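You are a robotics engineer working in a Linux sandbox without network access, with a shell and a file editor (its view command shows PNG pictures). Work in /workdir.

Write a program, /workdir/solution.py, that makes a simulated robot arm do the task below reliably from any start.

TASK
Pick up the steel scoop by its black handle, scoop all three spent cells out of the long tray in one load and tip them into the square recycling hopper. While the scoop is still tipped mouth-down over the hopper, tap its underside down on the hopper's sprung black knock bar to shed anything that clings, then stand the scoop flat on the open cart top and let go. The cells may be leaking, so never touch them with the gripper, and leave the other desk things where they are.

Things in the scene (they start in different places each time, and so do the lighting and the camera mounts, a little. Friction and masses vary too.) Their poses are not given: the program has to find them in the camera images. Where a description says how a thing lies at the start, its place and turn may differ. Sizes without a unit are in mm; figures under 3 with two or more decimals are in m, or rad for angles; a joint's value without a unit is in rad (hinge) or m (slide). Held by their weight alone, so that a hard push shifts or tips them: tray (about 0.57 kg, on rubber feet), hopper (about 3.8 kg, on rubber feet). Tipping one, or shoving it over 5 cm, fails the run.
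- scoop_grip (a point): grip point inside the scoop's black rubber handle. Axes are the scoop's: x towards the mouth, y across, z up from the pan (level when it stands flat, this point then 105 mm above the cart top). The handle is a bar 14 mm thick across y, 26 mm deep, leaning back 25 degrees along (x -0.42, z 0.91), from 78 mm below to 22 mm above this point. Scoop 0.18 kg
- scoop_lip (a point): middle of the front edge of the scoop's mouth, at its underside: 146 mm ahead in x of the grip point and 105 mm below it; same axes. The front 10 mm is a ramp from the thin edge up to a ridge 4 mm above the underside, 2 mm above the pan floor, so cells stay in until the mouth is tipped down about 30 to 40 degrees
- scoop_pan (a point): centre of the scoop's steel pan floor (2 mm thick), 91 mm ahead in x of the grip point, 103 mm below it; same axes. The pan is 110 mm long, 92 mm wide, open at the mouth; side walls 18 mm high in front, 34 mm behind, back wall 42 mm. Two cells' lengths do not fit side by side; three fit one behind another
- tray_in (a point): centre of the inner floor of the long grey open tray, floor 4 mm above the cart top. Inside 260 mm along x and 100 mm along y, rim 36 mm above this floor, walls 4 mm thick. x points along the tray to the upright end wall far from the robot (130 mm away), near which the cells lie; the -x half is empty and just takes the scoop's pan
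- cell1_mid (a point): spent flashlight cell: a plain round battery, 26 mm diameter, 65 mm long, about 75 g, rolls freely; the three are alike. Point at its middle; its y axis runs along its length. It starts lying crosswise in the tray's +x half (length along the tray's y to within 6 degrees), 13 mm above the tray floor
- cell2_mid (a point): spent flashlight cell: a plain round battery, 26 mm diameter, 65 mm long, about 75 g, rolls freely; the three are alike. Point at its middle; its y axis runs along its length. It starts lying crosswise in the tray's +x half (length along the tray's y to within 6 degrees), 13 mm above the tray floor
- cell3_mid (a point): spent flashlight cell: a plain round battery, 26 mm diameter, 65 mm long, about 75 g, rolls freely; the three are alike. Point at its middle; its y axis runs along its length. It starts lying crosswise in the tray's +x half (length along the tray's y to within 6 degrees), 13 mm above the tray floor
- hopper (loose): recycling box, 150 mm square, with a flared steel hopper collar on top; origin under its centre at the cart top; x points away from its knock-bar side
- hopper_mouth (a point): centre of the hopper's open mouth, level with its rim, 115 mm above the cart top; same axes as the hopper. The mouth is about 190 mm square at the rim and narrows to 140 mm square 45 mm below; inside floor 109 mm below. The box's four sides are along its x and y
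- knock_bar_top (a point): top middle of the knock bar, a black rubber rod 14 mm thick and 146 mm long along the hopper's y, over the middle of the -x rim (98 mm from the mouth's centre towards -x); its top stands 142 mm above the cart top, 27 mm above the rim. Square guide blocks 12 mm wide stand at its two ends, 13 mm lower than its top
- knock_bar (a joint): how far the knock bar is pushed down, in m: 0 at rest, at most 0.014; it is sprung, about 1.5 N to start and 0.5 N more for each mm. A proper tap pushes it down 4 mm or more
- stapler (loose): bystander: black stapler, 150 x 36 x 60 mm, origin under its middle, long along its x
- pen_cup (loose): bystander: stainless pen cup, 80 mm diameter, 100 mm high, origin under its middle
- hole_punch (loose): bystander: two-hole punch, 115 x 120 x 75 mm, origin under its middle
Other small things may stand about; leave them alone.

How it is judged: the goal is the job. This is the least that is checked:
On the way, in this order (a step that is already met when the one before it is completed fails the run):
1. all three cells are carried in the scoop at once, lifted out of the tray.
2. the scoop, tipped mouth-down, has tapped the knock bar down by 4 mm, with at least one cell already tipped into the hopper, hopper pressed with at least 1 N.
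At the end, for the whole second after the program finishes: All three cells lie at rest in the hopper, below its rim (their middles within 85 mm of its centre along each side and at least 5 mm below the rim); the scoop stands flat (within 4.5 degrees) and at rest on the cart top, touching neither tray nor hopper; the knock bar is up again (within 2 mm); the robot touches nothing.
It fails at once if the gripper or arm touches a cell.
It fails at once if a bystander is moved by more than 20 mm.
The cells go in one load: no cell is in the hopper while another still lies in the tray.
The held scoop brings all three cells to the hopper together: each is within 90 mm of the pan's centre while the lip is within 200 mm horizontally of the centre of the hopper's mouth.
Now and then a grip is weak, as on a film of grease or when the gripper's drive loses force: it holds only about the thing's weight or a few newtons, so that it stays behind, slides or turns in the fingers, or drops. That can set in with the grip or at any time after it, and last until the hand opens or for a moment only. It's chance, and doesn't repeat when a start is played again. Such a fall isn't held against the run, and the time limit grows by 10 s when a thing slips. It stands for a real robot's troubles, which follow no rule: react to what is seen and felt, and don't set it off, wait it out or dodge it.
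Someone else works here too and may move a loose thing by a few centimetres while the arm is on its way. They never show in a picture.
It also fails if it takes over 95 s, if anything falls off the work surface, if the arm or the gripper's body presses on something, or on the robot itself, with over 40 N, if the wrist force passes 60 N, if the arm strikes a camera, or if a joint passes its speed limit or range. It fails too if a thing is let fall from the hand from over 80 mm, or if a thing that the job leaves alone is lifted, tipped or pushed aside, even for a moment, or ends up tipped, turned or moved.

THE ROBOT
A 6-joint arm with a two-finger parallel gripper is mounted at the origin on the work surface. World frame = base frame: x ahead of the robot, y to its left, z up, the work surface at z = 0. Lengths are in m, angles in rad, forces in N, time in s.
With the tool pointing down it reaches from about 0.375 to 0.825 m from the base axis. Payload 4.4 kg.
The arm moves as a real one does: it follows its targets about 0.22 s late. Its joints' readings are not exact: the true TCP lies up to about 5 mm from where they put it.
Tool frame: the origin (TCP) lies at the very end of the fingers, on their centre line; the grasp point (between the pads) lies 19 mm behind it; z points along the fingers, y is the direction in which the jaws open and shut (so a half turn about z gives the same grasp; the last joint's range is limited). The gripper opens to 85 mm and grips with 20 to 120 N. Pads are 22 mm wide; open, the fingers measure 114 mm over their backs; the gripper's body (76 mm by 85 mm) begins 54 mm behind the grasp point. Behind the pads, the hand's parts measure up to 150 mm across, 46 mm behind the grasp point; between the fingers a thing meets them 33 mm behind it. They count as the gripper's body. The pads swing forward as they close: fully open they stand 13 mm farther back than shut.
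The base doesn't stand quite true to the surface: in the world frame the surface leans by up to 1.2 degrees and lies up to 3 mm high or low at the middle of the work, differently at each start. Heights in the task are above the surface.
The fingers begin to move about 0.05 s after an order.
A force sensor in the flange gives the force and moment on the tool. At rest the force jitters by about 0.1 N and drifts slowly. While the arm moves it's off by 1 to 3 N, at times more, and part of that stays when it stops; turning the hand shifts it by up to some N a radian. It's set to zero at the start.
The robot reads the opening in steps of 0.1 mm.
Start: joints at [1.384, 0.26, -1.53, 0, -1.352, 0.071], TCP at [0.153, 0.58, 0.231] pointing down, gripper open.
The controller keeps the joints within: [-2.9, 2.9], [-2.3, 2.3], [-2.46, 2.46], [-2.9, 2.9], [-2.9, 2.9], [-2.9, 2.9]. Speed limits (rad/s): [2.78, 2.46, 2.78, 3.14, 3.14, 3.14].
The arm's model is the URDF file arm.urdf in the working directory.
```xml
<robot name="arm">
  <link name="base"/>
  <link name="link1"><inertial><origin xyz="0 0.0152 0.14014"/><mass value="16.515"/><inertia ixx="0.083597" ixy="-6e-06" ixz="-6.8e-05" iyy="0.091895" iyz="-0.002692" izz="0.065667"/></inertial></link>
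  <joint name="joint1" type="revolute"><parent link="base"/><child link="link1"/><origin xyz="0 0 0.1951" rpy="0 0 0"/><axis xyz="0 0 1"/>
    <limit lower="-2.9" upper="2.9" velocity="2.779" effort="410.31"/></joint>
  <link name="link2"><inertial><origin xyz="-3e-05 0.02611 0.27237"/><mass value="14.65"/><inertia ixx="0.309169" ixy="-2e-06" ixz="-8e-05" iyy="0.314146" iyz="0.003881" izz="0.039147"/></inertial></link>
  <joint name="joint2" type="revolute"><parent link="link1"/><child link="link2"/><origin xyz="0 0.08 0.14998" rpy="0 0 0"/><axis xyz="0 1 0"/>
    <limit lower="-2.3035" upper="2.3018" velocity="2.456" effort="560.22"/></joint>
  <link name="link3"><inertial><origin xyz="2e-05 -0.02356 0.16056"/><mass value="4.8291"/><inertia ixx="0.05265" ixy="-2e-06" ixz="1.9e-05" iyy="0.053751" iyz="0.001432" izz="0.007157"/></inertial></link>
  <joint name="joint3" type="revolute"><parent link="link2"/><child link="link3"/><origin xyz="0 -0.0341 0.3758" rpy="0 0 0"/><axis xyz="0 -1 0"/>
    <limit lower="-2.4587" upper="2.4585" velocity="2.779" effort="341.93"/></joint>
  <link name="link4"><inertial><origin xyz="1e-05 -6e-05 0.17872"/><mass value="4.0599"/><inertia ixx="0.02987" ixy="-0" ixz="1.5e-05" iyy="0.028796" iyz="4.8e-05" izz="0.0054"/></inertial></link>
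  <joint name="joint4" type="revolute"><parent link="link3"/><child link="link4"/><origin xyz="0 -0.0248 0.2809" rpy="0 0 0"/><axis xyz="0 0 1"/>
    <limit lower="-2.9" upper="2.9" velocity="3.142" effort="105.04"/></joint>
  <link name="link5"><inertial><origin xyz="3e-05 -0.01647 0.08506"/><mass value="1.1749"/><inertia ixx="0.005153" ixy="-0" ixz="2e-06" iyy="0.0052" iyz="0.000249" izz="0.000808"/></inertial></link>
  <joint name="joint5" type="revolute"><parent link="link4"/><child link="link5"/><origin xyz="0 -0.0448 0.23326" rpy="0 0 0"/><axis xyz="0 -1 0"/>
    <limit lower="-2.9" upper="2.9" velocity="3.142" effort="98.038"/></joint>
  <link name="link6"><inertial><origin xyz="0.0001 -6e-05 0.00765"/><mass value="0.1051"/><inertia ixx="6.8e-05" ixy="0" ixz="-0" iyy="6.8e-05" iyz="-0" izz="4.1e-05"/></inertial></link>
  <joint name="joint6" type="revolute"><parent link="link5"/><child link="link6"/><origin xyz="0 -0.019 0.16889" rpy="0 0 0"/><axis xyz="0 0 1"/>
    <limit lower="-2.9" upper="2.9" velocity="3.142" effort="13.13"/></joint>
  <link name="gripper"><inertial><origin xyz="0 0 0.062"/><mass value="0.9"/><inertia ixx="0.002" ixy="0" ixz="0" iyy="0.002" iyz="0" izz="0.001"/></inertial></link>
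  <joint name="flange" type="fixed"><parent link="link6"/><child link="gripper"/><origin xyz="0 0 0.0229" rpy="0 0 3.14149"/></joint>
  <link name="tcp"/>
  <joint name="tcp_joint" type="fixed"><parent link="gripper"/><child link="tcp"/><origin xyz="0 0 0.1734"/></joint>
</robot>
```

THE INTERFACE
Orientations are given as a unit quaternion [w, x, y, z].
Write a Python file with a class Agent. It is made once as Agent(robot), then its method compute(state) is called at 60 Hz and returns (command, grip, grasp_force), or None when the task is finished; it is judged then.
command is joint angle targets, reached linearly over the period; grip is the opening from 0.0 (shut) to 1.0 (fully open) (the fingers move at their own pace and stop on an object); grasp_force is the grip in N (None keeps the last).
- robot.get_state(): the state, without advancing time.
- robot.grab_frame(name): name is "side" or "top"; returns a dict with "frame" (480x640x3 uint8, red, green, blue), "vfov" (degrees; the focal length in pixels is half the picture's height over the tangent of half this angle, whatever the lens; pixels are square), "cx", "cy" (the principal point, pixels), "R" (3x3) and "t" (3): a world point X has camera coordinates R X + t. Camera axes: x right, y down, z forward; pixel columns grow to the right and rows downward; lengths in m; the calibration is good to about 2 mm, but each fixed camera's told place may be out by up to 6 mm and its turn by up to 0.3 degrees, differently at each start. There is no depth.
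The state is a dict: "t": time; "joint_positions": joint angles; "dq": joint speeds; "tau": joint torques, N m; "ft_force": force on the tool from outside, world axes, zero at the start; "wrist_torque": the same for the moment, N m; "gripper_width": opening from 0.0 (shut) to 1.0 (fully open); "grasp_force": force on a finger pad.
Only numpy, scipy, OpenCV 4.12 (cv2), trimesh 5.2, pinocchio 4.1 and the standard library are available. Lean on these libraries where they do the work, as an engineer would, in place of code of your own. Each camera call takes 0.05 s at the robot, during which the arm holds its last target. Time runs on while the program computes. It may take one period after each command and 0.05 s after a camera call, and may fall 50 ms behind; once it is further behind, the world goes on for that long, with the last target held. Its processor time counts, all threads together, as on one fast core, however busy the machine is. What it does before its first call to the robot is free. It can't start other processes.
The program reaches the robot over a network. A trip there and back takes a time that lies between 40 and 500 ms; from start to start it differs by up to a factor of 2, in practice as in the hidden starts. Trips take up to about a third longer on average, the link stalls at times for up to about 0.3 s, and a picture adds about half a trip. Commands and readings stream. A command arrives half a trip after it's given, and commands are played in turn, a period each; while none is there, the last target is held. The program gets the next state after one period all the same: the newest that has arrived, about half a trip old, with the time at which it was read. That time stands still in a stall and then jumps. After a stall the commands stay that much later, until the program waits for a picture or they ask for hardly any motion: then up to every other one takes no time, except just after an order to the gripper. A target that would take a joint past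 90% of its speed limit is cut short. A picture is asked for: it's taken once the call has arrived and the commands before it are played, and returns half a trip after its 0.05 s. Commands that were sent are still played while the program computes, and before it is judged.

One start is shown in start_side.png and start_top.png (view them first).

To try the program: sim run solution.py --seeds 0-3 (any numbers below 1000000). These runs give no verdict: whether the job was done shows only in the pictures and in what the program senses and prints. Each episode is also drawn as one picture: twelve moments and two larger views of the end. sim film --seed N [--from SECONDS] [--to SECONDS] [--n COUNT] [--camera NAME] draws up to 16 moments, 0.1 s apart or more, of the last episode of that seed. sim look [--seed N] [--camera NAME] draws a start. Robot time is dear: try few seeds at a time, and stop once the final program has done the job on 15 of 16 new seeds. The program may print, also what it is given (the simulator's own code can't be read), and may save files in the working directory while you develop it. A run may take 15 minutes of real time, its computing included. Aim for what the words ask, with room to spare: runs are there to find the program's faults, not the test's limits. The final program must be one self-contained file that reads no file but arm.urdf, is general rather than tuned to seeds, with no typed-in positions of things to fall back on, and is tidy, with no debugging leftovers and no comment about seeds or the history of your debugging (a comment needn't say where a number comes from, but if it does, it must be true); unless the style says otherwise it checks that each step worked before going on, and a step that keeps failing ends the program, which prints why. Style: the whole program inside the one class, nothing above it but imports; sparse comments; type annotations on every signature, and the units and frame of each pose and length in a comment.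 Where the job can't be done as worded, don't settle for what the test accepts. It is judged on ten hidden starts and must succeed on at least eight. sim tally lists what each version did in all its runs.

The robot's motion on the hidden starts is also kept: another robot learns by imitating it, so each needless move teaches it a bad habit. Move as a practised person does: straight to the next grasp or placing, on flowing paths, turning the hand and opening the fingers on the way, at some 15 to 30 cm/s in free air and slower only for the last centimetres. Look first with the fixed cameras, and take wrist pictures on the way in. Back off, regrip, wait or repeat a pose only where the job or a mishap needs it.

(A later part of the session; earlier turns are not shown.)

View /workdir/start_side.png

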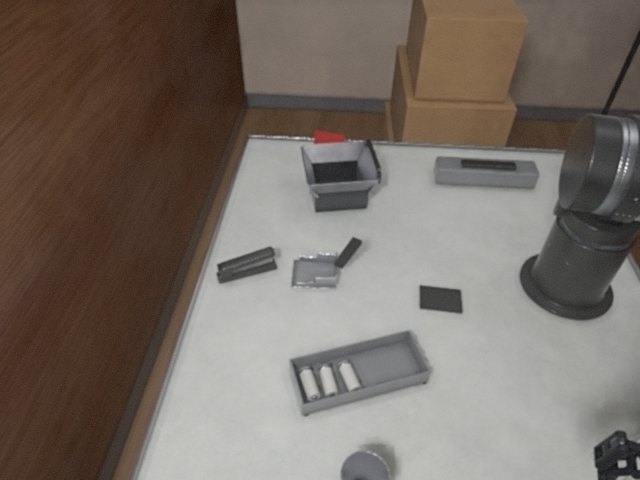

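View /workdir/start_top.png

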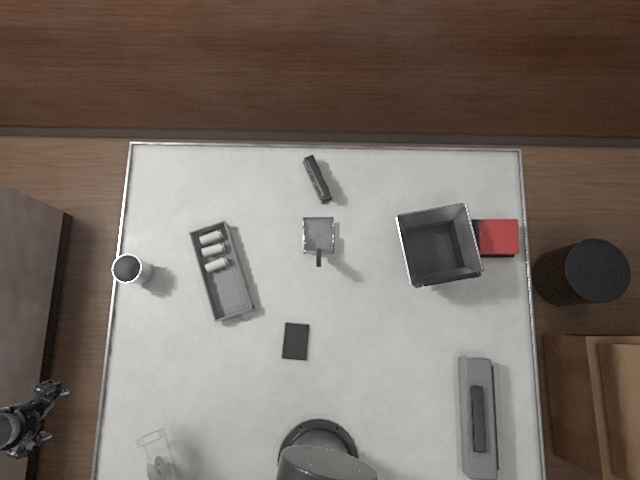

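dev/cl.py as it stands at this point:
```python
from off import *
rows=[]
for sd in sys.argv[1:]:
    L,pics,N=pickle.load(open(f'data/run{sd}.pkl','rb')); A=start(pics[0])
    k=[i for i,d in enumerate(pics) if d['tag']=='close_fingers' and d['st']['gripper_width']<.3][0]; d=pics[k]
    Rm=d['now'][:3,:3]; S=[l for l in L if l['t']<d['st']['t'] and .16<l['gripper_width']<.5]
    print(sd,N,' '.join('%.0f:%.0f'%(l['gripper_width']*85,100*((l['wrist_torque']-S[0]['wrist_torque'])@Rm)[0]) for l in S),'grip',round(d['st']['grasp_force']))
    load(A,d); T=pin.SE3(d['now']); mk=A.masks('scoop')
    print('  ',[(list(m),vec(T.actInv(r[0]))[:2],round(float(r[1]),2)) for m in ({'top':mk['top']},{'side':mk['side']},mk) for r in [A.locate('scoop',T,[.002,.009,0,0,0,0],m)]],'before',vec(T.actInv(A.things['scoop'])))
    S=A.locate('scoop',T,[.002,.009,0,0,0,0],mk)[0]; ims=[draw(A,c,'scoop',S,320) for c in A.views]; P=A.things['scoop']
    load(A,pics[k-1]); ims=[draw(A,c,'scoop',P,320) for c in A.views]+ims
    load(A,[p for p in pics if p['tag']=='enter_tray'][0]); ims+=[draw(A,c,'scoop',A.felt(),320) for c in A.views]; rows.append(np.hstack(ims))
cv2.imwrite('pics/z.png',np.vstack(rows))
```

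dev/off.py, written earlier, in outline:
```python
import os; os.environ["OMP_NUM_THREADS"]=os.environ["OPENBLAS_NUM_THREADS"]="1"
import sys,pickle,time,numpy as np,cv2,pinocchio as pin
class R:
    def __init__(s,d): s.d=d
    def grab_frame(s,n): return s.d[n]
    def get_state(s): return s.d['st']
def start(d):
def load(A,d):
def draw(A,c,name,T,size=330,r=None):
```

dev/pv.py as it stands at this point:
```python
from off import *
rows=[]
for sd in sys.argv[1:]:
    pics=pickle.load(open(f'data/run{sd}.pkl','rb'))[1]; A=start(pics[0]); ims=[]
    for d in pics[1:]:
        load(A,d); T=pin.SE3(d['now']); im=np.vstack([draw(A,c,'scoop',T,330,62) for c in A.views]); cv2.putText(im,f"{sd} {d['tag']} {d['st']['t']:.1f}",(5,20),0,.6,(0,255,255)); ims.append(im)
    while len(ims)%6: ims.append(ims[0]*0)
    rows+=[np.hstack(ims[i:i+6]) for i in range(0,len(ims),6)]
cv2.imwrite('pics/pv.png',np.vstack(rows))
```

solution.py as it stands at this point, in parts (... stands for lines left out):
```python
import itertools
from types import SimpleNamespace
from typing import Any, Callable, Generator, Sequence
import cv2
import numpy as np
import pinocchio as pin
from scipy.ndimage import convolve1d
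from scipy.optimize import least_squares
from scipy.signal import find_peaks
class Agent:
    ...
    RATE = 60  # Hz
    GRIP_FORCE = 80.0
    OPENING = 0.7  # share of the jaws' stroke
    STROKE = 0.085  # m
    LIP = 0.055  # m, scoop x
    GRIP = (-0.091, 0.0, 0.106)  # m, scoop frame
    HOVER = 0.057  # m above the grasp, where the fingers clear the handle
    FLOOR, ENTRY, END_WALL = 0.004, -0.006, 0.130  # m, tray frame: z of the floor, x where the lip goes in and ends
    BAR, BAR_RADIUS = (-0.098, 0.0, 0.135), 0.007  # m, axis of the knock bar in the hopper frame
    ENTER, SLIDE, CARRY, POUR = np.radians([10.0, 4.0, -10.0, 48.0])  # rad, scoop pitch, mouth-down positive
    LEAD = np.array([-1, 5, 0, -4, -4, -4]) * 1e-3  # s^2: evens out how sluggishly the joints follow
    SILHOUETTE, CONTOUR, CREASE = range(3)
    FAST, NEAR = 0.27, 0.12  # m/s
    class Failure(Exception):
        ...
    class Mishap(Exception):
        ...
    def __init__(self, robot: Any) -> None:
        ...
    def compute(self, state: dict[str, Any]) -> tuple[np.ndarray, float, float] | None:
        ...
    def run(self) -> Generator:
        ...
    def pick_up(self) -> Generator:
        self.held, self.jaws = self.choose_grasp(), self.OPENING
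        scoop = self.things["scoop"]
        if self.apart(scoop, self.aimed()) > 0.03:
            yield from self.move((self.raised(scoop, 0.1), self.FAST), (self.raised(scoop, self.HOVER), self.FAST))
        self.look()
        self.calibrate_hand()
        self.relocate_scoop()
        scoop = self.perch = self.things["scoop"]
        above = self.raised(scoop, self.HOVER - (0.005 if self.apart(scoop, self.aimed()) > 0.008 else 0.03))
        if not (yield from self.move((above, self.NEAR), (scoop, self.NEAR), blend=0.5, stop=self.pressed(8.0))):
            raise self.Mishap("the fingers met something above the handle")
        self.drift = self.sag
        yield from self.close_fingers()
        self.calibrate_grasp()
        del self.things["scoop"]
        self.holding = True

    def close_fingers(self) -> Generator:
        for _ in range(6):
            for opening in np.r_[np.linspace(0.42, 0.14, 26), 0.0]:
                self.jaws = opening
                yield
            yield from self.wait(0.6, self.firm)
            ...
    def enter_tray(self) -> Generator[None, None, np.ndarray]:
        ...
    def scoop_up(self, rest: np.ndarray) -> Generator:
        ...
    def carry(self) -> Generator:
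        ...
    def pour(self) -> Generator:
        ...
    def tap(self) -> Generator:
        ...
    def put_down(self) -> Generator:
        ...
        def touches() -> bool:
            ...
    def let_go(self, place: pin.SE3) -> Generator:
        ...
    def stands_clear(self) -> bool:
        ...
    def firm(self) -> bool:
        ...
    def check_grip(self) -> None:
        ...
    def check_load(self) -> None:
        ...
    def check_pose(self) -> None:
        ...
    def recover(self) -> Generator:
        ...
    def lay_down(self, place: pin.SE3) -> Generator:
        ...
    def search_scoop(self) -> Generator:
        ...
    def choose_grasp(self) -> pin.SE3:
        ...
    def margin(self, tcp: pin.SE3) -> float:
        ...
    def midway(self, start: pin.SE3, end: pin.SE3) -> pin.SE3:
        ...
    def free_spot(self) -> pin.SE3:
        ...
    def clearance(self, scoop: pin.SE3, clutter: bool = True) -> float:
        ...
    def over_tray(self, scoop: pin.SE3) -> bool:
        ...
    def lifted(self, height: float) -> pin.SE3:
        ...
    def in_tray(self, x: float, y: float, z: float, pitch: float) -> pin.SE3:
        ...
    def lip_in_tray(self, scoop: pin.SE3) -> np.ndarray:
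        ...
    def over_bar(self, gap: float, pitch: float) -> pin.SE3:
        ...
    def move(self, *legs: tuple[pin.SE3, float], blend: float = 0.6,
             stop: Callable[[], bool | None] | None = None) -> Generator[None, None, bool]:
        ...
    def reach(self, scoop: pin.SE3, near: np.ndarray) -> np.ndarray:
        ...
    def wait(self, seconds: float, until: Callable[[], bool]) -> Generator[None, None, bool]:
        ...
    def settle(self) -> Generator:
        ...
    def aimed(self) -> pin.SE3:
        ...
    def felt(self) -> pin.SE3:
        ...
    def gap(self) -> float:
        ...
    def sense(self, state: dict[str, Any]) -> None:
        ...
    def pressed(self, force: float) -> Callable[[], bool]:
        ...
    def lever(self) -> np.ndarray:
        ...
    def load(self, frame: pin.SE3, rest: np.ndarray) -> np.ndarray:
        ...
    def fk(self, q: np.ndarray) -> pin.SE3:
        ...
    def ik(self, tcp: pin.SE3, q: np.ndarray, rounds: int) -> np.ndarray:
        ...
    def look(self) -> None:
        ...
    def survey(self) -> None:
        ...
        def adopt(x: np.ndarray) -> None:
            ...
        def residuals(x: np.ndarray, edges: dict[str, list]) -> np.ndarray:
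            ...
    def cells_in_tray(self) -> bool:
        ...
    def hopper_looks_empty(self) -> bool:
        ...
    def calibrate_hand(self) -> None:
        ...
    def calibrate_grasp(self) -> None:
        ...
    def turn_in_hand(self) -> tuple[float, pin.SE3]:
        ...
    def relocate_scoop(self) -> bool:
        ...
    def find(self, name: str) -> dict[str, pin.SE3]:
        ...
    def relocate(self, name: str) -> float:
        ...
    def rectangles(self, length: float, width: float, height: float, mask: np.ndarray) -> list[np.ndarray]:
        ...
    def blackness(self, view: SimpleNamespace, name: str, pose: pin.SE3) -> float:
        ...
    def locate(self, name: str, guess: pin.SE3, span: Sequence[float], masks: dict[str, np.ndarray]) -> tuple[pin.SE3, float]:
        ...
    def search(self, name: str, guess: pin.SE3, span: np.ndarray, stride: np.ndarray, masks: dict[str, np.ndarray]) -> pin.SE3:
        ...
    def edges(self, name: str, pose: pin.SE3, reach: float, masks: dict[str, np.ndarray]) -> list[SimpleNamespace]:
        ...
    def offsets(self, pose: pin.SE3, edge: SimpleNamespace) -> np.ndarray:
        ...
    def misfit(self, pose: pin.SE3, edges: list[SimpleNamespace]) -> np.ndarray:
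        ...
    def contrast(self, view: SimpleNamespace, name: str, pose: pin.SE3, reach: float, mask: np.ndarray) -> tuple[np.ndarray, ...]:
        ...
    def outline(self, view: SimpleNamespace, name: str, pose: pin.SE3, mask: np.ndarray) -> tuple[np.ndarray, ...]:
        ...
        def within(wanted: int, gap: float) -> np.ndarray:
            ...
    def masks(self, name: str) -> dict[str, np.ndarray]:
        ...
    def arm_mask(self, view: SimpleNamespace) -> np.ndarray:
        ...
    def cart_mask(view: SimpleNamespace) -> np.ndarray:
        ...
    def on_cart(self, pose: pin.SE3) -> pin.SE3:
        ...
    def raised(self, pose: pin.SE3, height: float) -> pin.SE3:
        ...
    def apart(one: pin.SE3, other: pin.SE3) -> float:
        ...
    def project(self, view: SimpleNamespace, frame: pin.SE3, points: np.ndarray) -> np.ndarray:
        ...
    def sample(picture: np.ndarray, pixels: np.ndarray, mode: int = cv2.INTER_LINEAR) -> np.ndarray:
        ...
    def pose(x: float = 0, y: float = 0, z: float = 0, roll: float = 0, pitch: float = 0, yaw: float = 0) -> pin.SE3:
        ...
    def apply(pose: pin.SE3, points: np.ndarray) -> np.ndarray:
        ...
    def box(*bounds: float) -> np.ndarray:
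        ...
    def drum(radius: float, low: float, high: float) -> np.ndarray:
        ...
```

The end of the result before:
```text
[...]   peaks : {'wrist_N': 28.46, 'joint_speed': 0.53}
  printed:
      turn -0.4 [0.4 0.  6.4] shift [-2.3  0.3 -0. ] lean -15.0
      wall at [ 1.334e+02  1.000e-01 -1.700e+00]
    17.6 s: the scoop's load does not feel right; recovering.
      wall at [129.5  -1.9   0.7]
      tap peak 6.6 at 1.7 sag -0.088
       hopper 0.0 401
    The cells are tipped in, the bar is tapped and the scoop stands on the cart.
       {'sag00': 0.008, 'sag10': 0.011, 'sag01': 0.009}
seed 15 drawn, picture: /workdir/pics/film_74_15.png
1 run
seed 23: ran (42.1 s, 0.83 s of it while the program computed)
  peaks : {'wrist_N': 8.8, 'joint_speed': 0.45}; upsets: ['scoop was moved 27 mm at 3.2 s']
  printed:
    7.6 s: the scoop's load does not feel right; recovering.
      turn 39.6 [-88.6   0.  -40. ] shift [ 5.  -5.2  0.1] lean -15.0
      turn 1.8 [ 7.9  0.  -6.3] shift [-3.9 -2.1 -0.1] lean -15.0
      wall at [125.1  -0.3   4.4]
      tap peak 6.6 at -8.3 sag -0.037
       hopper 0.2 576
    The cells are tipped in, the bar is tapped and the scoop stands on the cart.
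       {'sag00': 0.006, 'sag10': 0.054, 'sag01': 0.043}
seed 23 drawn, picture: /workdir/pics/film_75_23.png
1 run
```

```bash
cd /workdir; python3 dev/plot.py data/run13.pkl 10 40; python3 dev/pv.py 13; cp pics/pv.png pics/pv2.png; python3 dev/cl.py 12 13 15 23
```

View /workdir/pics/plot.png

View /workdir/pics/pv2.png

View /workdir/pics/z.png

```text
12 {'sag00': 0.043, 'sag10': 0.038, 'sag01': 0.005} 40:0 38:0 35:1 33:0 30:1 28:0 25:1 23:25 21:1 20:5 19:0 18:1 17:2 16:3 15:3 15:65 14:45 grip 78
   [(['top'], array([ 3.1, -6.8]), 0.71), (['side'], array([ 2. , -7.3]), 0.63), (['top', 'side'], array([ 2.9, -7. ]), 0.68)] before [-0.7  0.  -0.8 -0.   0.1  0. ]
13 {'sag00': 0.005} 40:0 38:-1 36:-1 33:0 30:0 28:0 25:2 23:0 21:1 20:0 19:1 18:-0 17:13 16:9 15:10 15:10 14:37 grip 78
   [(['top'], array([ 1.8, -0.6]), 0.6), (['side'], array([-0.2, -2.9]), 0.77), (['top', 'side'], array([ 0.7, -2.6]), 0.75)] before [ 0.4 -0.2  1.  -0.  -0.1 -0. ]
15 {'sag00': 0.008, 'sag10': 0.011, 'sag01': 0.009} 41:0 39:-0 36:0 35:0 31:0 30:0 28:0 25:-0 23:2 21:0 20:-0 19:-1 18:-1 17:0 16:-1 15:-0 15:10 grip 78
   [(['top'], array([3.2, 1.6]), 0.61), (['side'], array([0.4, 1.6]), 0.71), (['top', 'side'], array([1.6, 1.6]), 0.73)] before [-0.3  1.  -1.   0.   0.1  0.1]
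23 {'sag00': 0.006, 'sag10': 0.054, 'sag01': 0.043} 41:0 39:-0 36:0 34:-1 33:-0 30:0 26:-1 24:-1 22:-1 21:-0 20:-1 19:1 18:-1 17:1 16:-0 15:0 14:0 grip 78
   [(['top'], array([-0.5, -7.9]), 0.69), (['side'], array([-0.5, -0.2]), 0.56), (['top', 'side'], array([-0.5, -0.3]), 0.57)] before [-1.1  0.4 -1.5  0.1  0.1 -0. ]
```

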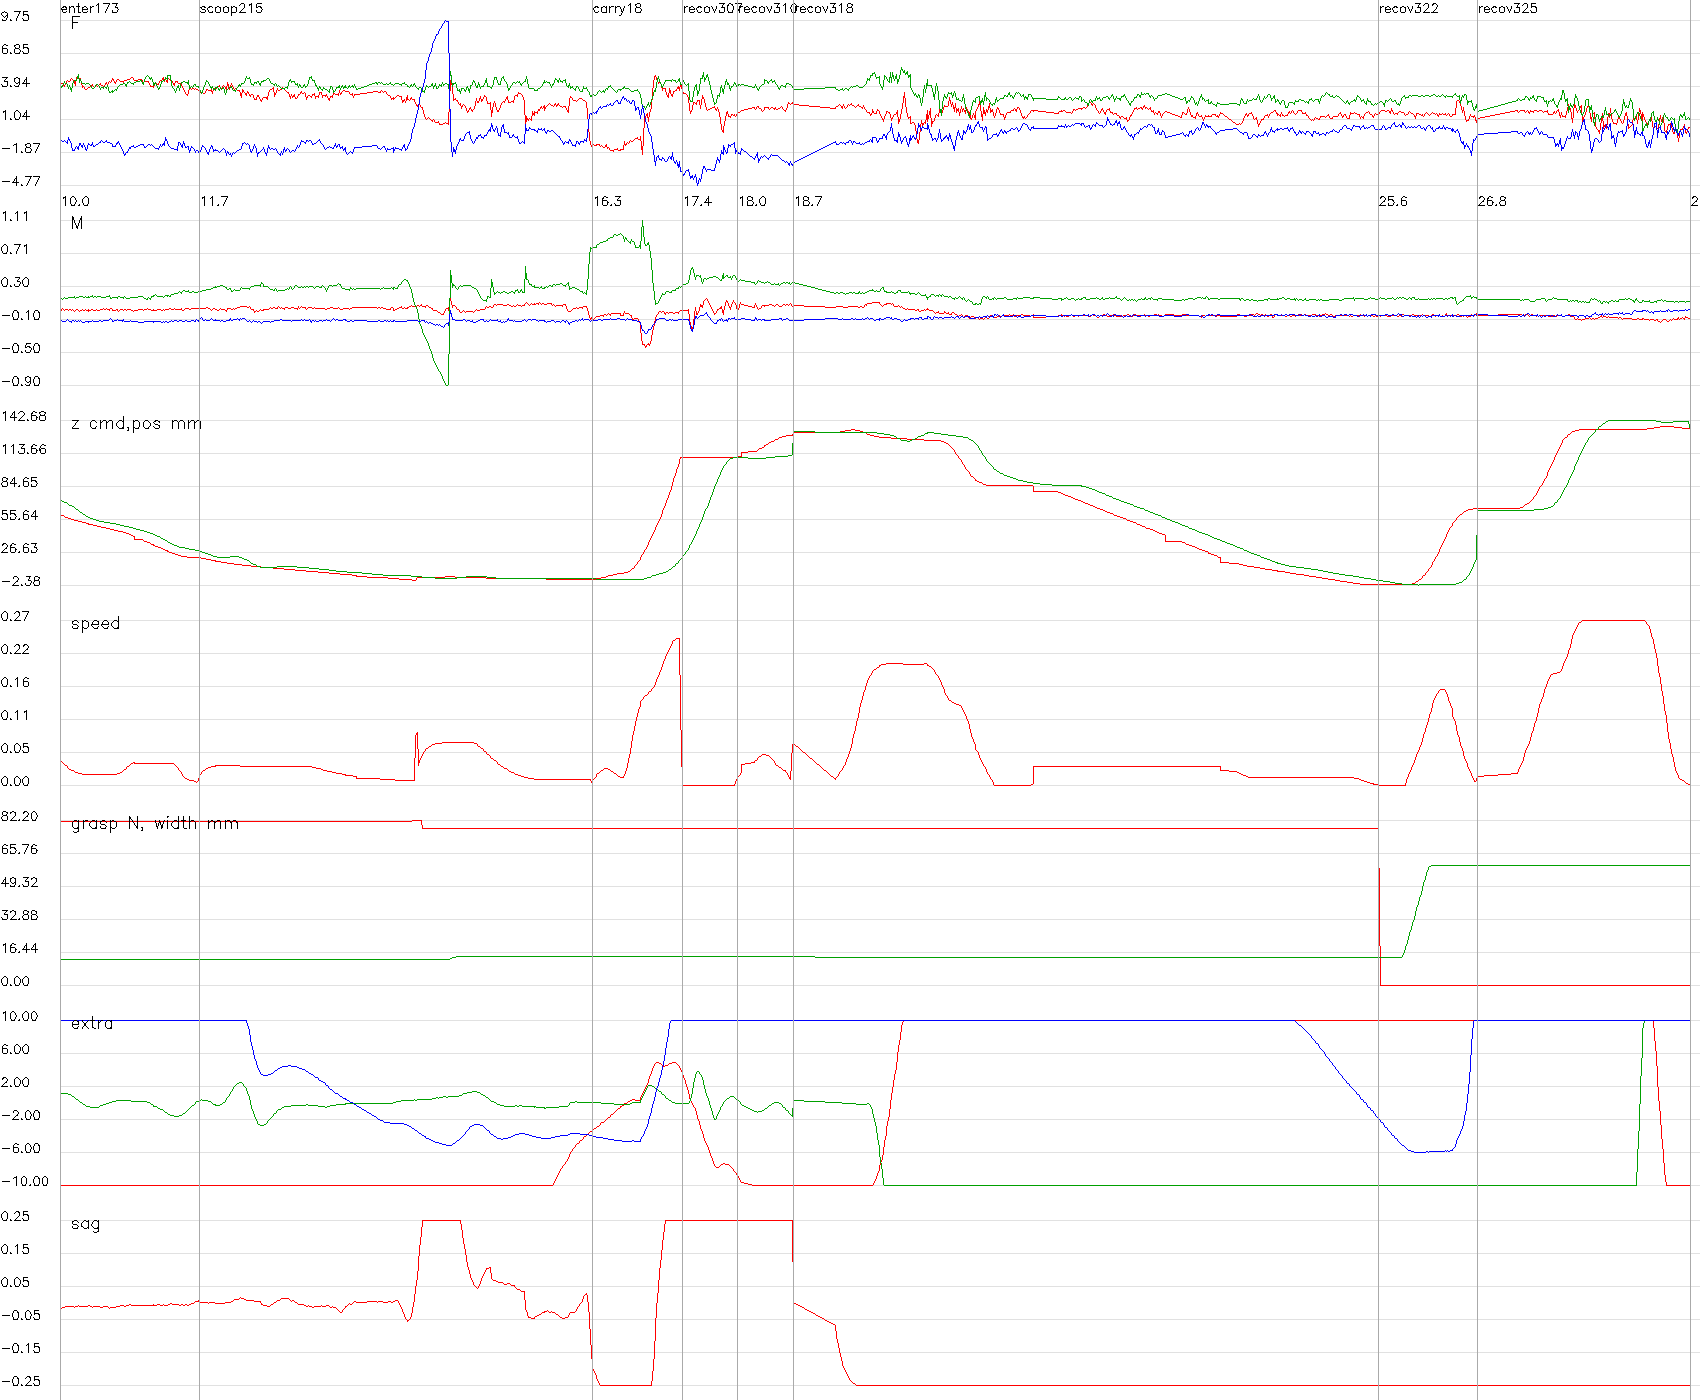

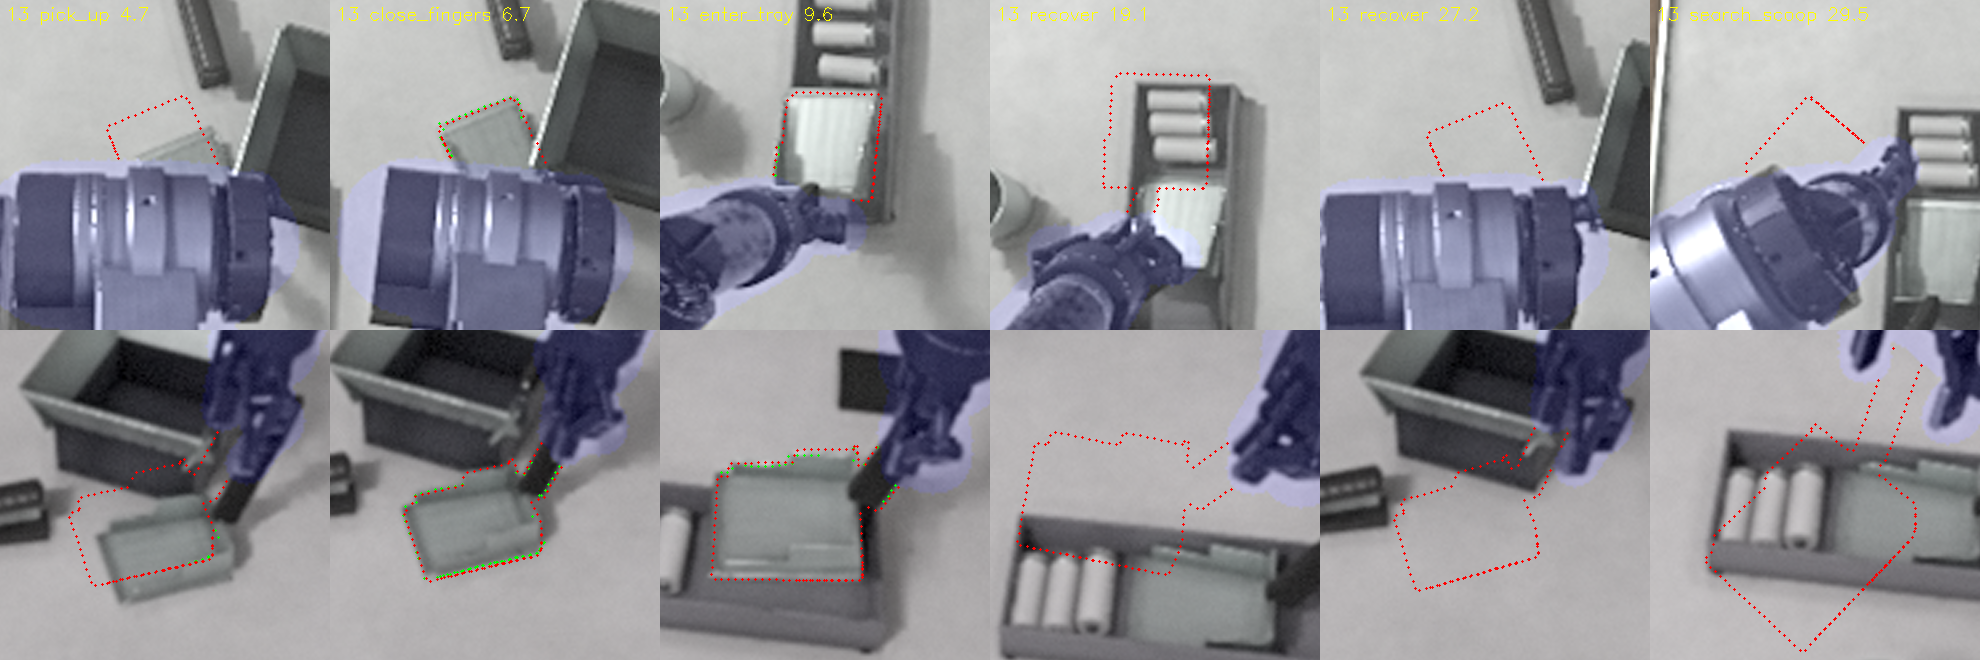

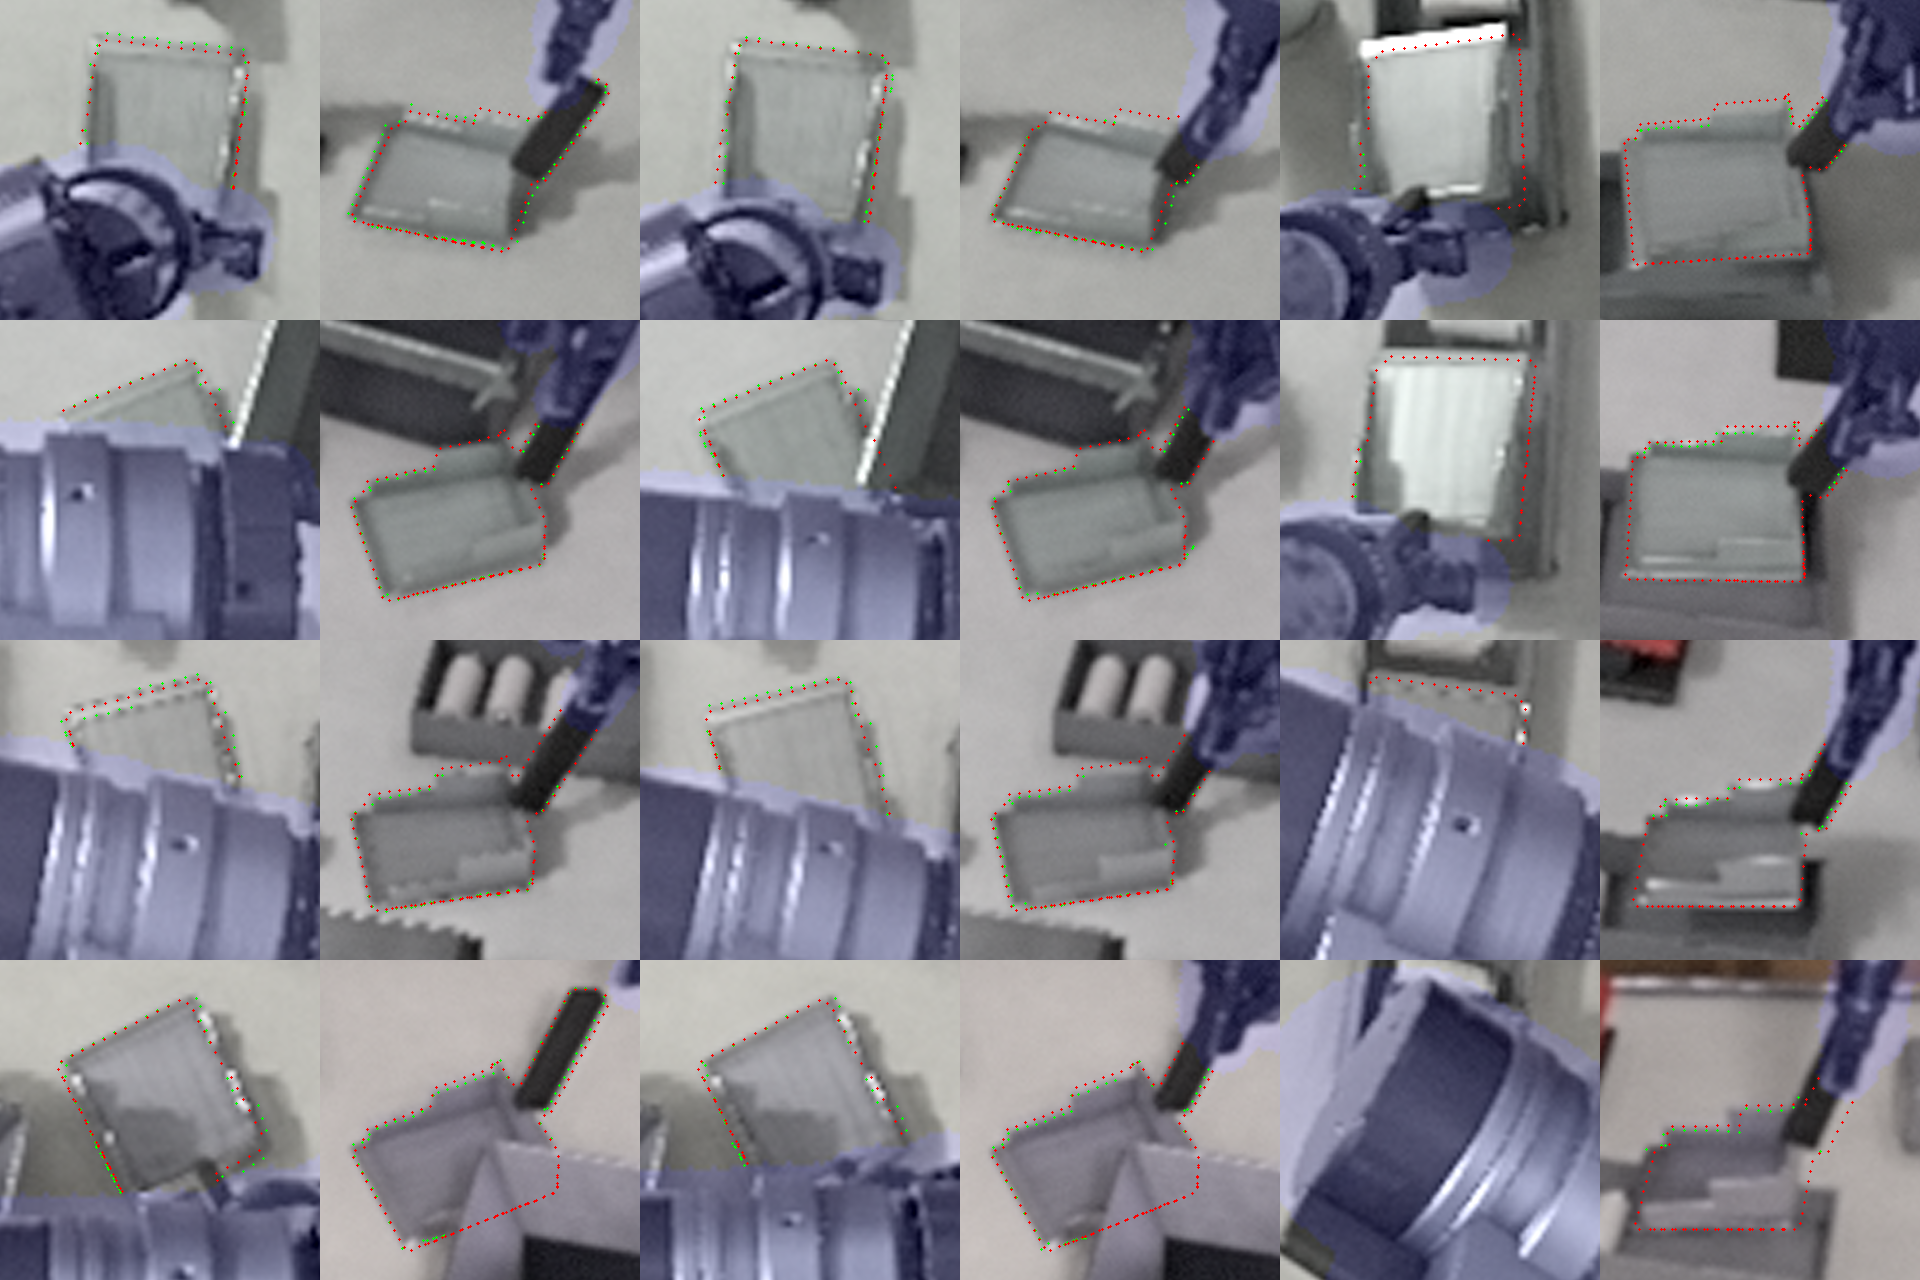

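```bash
cd /workdir; cat > dev/hand2.py <<'E'
from off import *
ims=[]
for sd in (1,2,3,4,5,6,7,8,9,10,11,12,13,15,23):
    pics=pickle.load(open(f'data/run{sd}.pkl','rb'))[1]; A=start(pics[0]); o=[]
    for d in pics[1:]:
        load(A,d); A.shift=pics[-1].get('shift',np.zeros(3))*[0,1,0]; T=A.fk(A.state['joint_positions']); v=A.views['side']; mk={'side':v.border}; S,sc=A.locate('hand',T,[.009,0,0,0,0,0],mk)
        o.append('%s %.1f(%.2f)'%(d['tag'][:2],-vec(T.actInv(S))[0]*np.sign(-T.rotation[0,0]),sc))
        if d['tag'] in('pick_up','close_fingers') and sd in (8,12,13,23):
            A.masks=lambda n:{c:w.border for c,w in A.views.items()}; v.arm=v.border; im=draw(A,'side','hand',S,380); del A.masks; cv2.putText(im,f'{sd} {o[-1]}',(5,20),0,.6,(0,255,255)); ims.append(im)
    print(sd,*o)
while len(ims)%5: ims.append(ims[0]*0)
cv2.imwrite('pics/z.png',np.vstack([np.hstack(ims[i:i+5]) for i in range(0,len(ims),5)]))
E
python3 dev/hand2.py; python3 dev/pv.py 23
```

View /workdir/pics/z.png

View /workdir/pics/pv.png

```text
1 pi -1.4(0.72) pi -2.6(0.69) pi -2.4(0.72) pi -2.6(0.67) en 1.2(0.69)
2 pi -1.4(0.71) cl -1.4(0.60) en -1.5(0.79)
3 pi -0.1(0.66) cl -0.8(0.66) en -0.4(0.81)
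4 pi -1.3(0.56) cl -2.6(0.57) en -0.8(0.61) ca -2.9(0.61) st -2.4(0.57)
5 pi -2.3(0.75) cl -2.2(0.77) en -1.1(0.70) ca -2.8(0.74) st -1.8(0.72)
6 pi 0.2(0.57) cl 0.7(0.46) en -0.3(0.68) ca -3.1(0.64) st 0.6(0.57)
7 pi -1.8(0.58) cl -1.9(0.59) en -0.3(0.77) ca -1.9(0.74) st -1.4(0.59)
8 pi -2.4(0.61) cl -2.0(0.61) cl -2.5(0.61) en -1.8(0.71) ca -1.8(0.79) re 5.6(0.67) st -2.2(0.58)
9 pi -2.1(0.71) cl -2.5(0.70) en 0.7(0.68) ca -3.7(0.72) st -2.3(0.68)
10 pi -0.2(0.59) cl -0.2(0.57) en 0.7(0.65) ca -1.0(0.63) st -0.2(0.61)
11 pi -0.8(0.68) cl -1.0(0.74) en 0.1(0.80) ca 2.4(0.76) st -0.6(0.67)
12 pi 0.0(0.64) cl -1.8(0.64) re -0.7(0.70) re -3.4(0.73) pi -0.9(0.52) cl -1.4(0.55) en -2.6(0.62) ca -0.8(0.73) st -1.3(0.54)
13 pi 1.2(0.64) cl 1.0(0.66) en 1.9(0.82) re -0.1(0.71) re 1.6(0.68) se 6.7(0.71)
15 pi -2.1(0.72) cl -2.4(0.67) en -0.8(0.75) re -0.9(0.74) pi -0.5(0.72) cl -1.4(0.76) ca -0.8(0.80) st -2.5(0.65)
23 pi 1.2(0.75) cl -0.3(0.69) re 2.2(0.71) re -2.6(0.66) pi 0.5(0.73) cl -0.2(0.66) en 0.9(0.77) ca 2.8(0.49) st 0.7(0.70)
```

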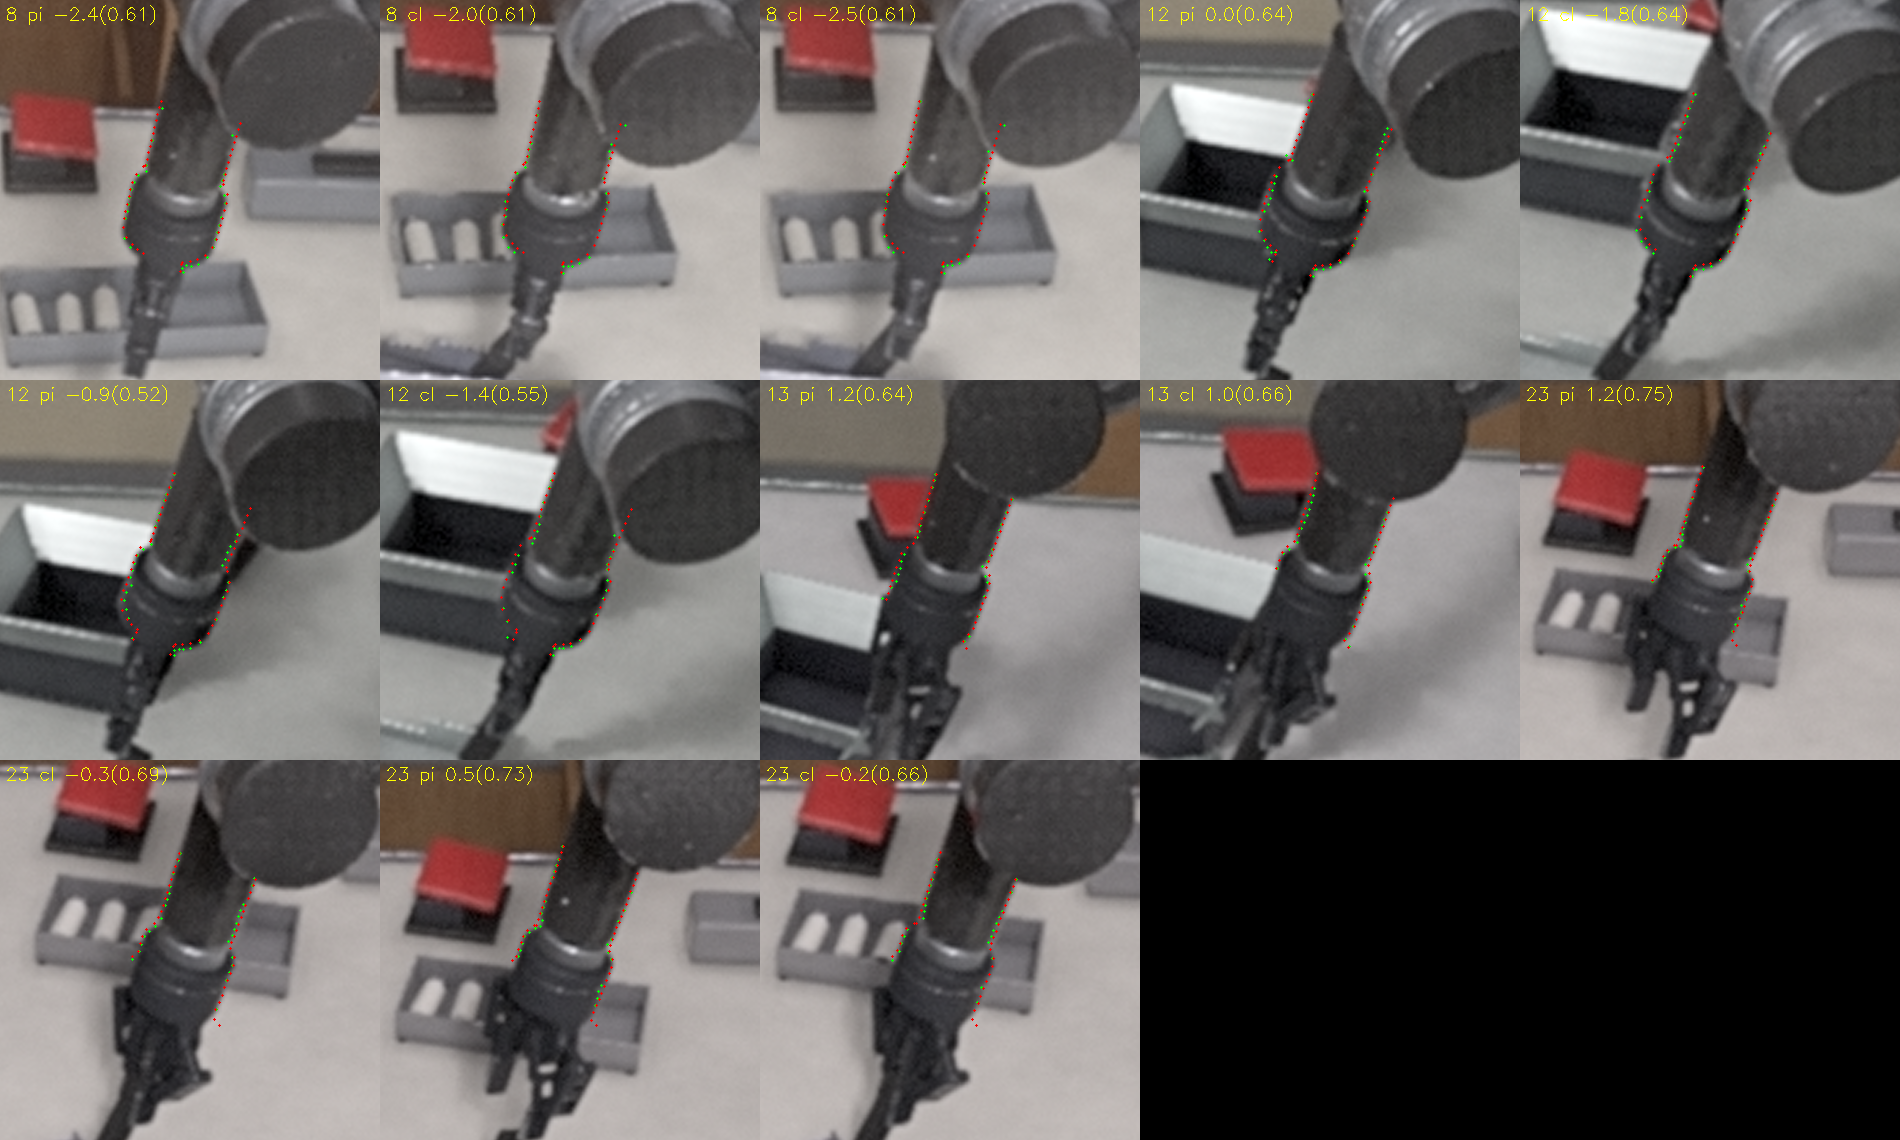

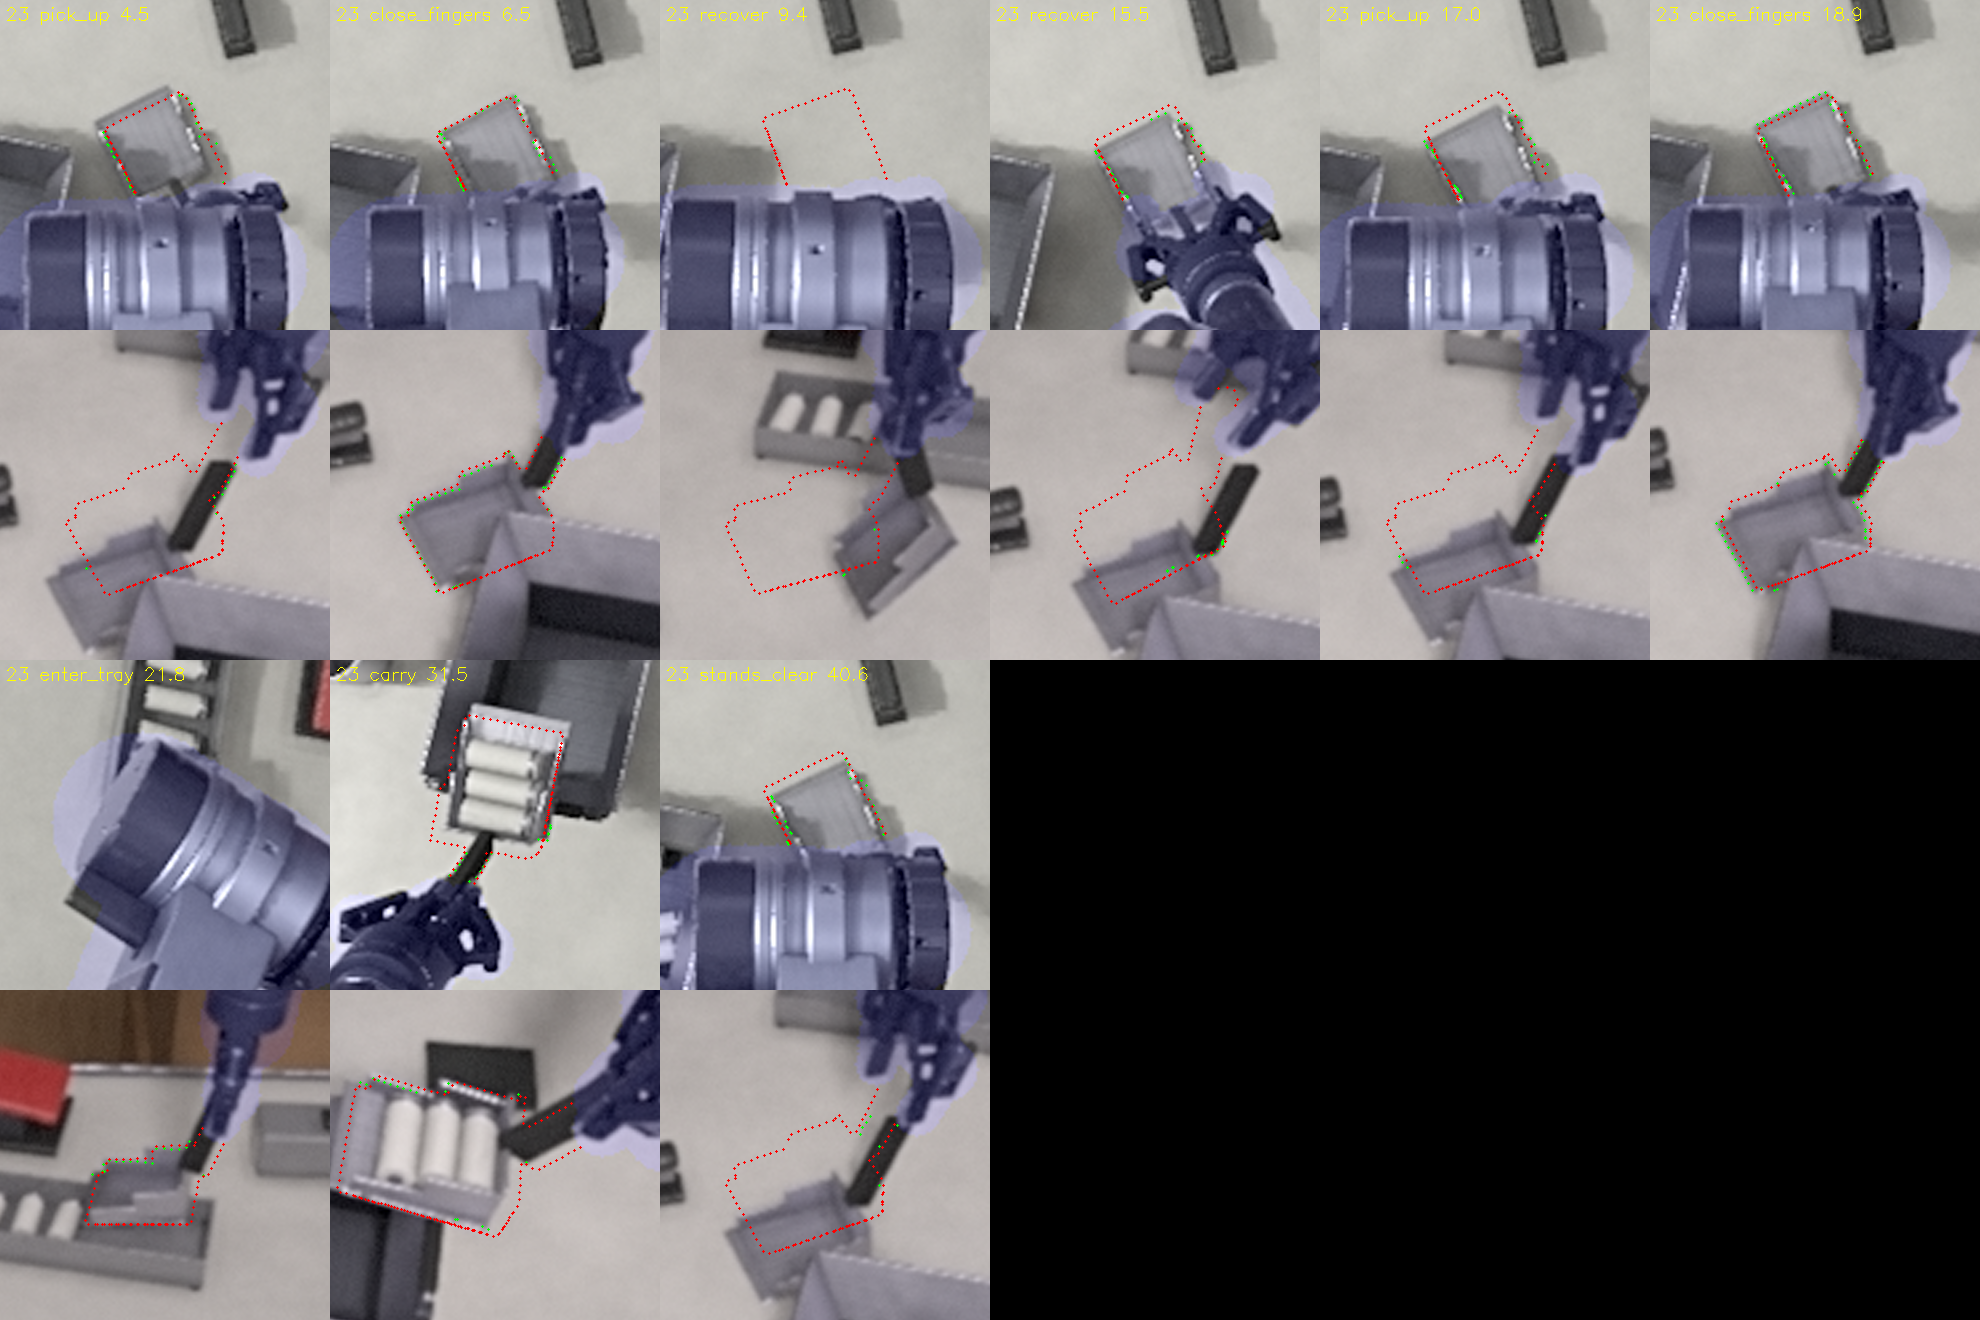

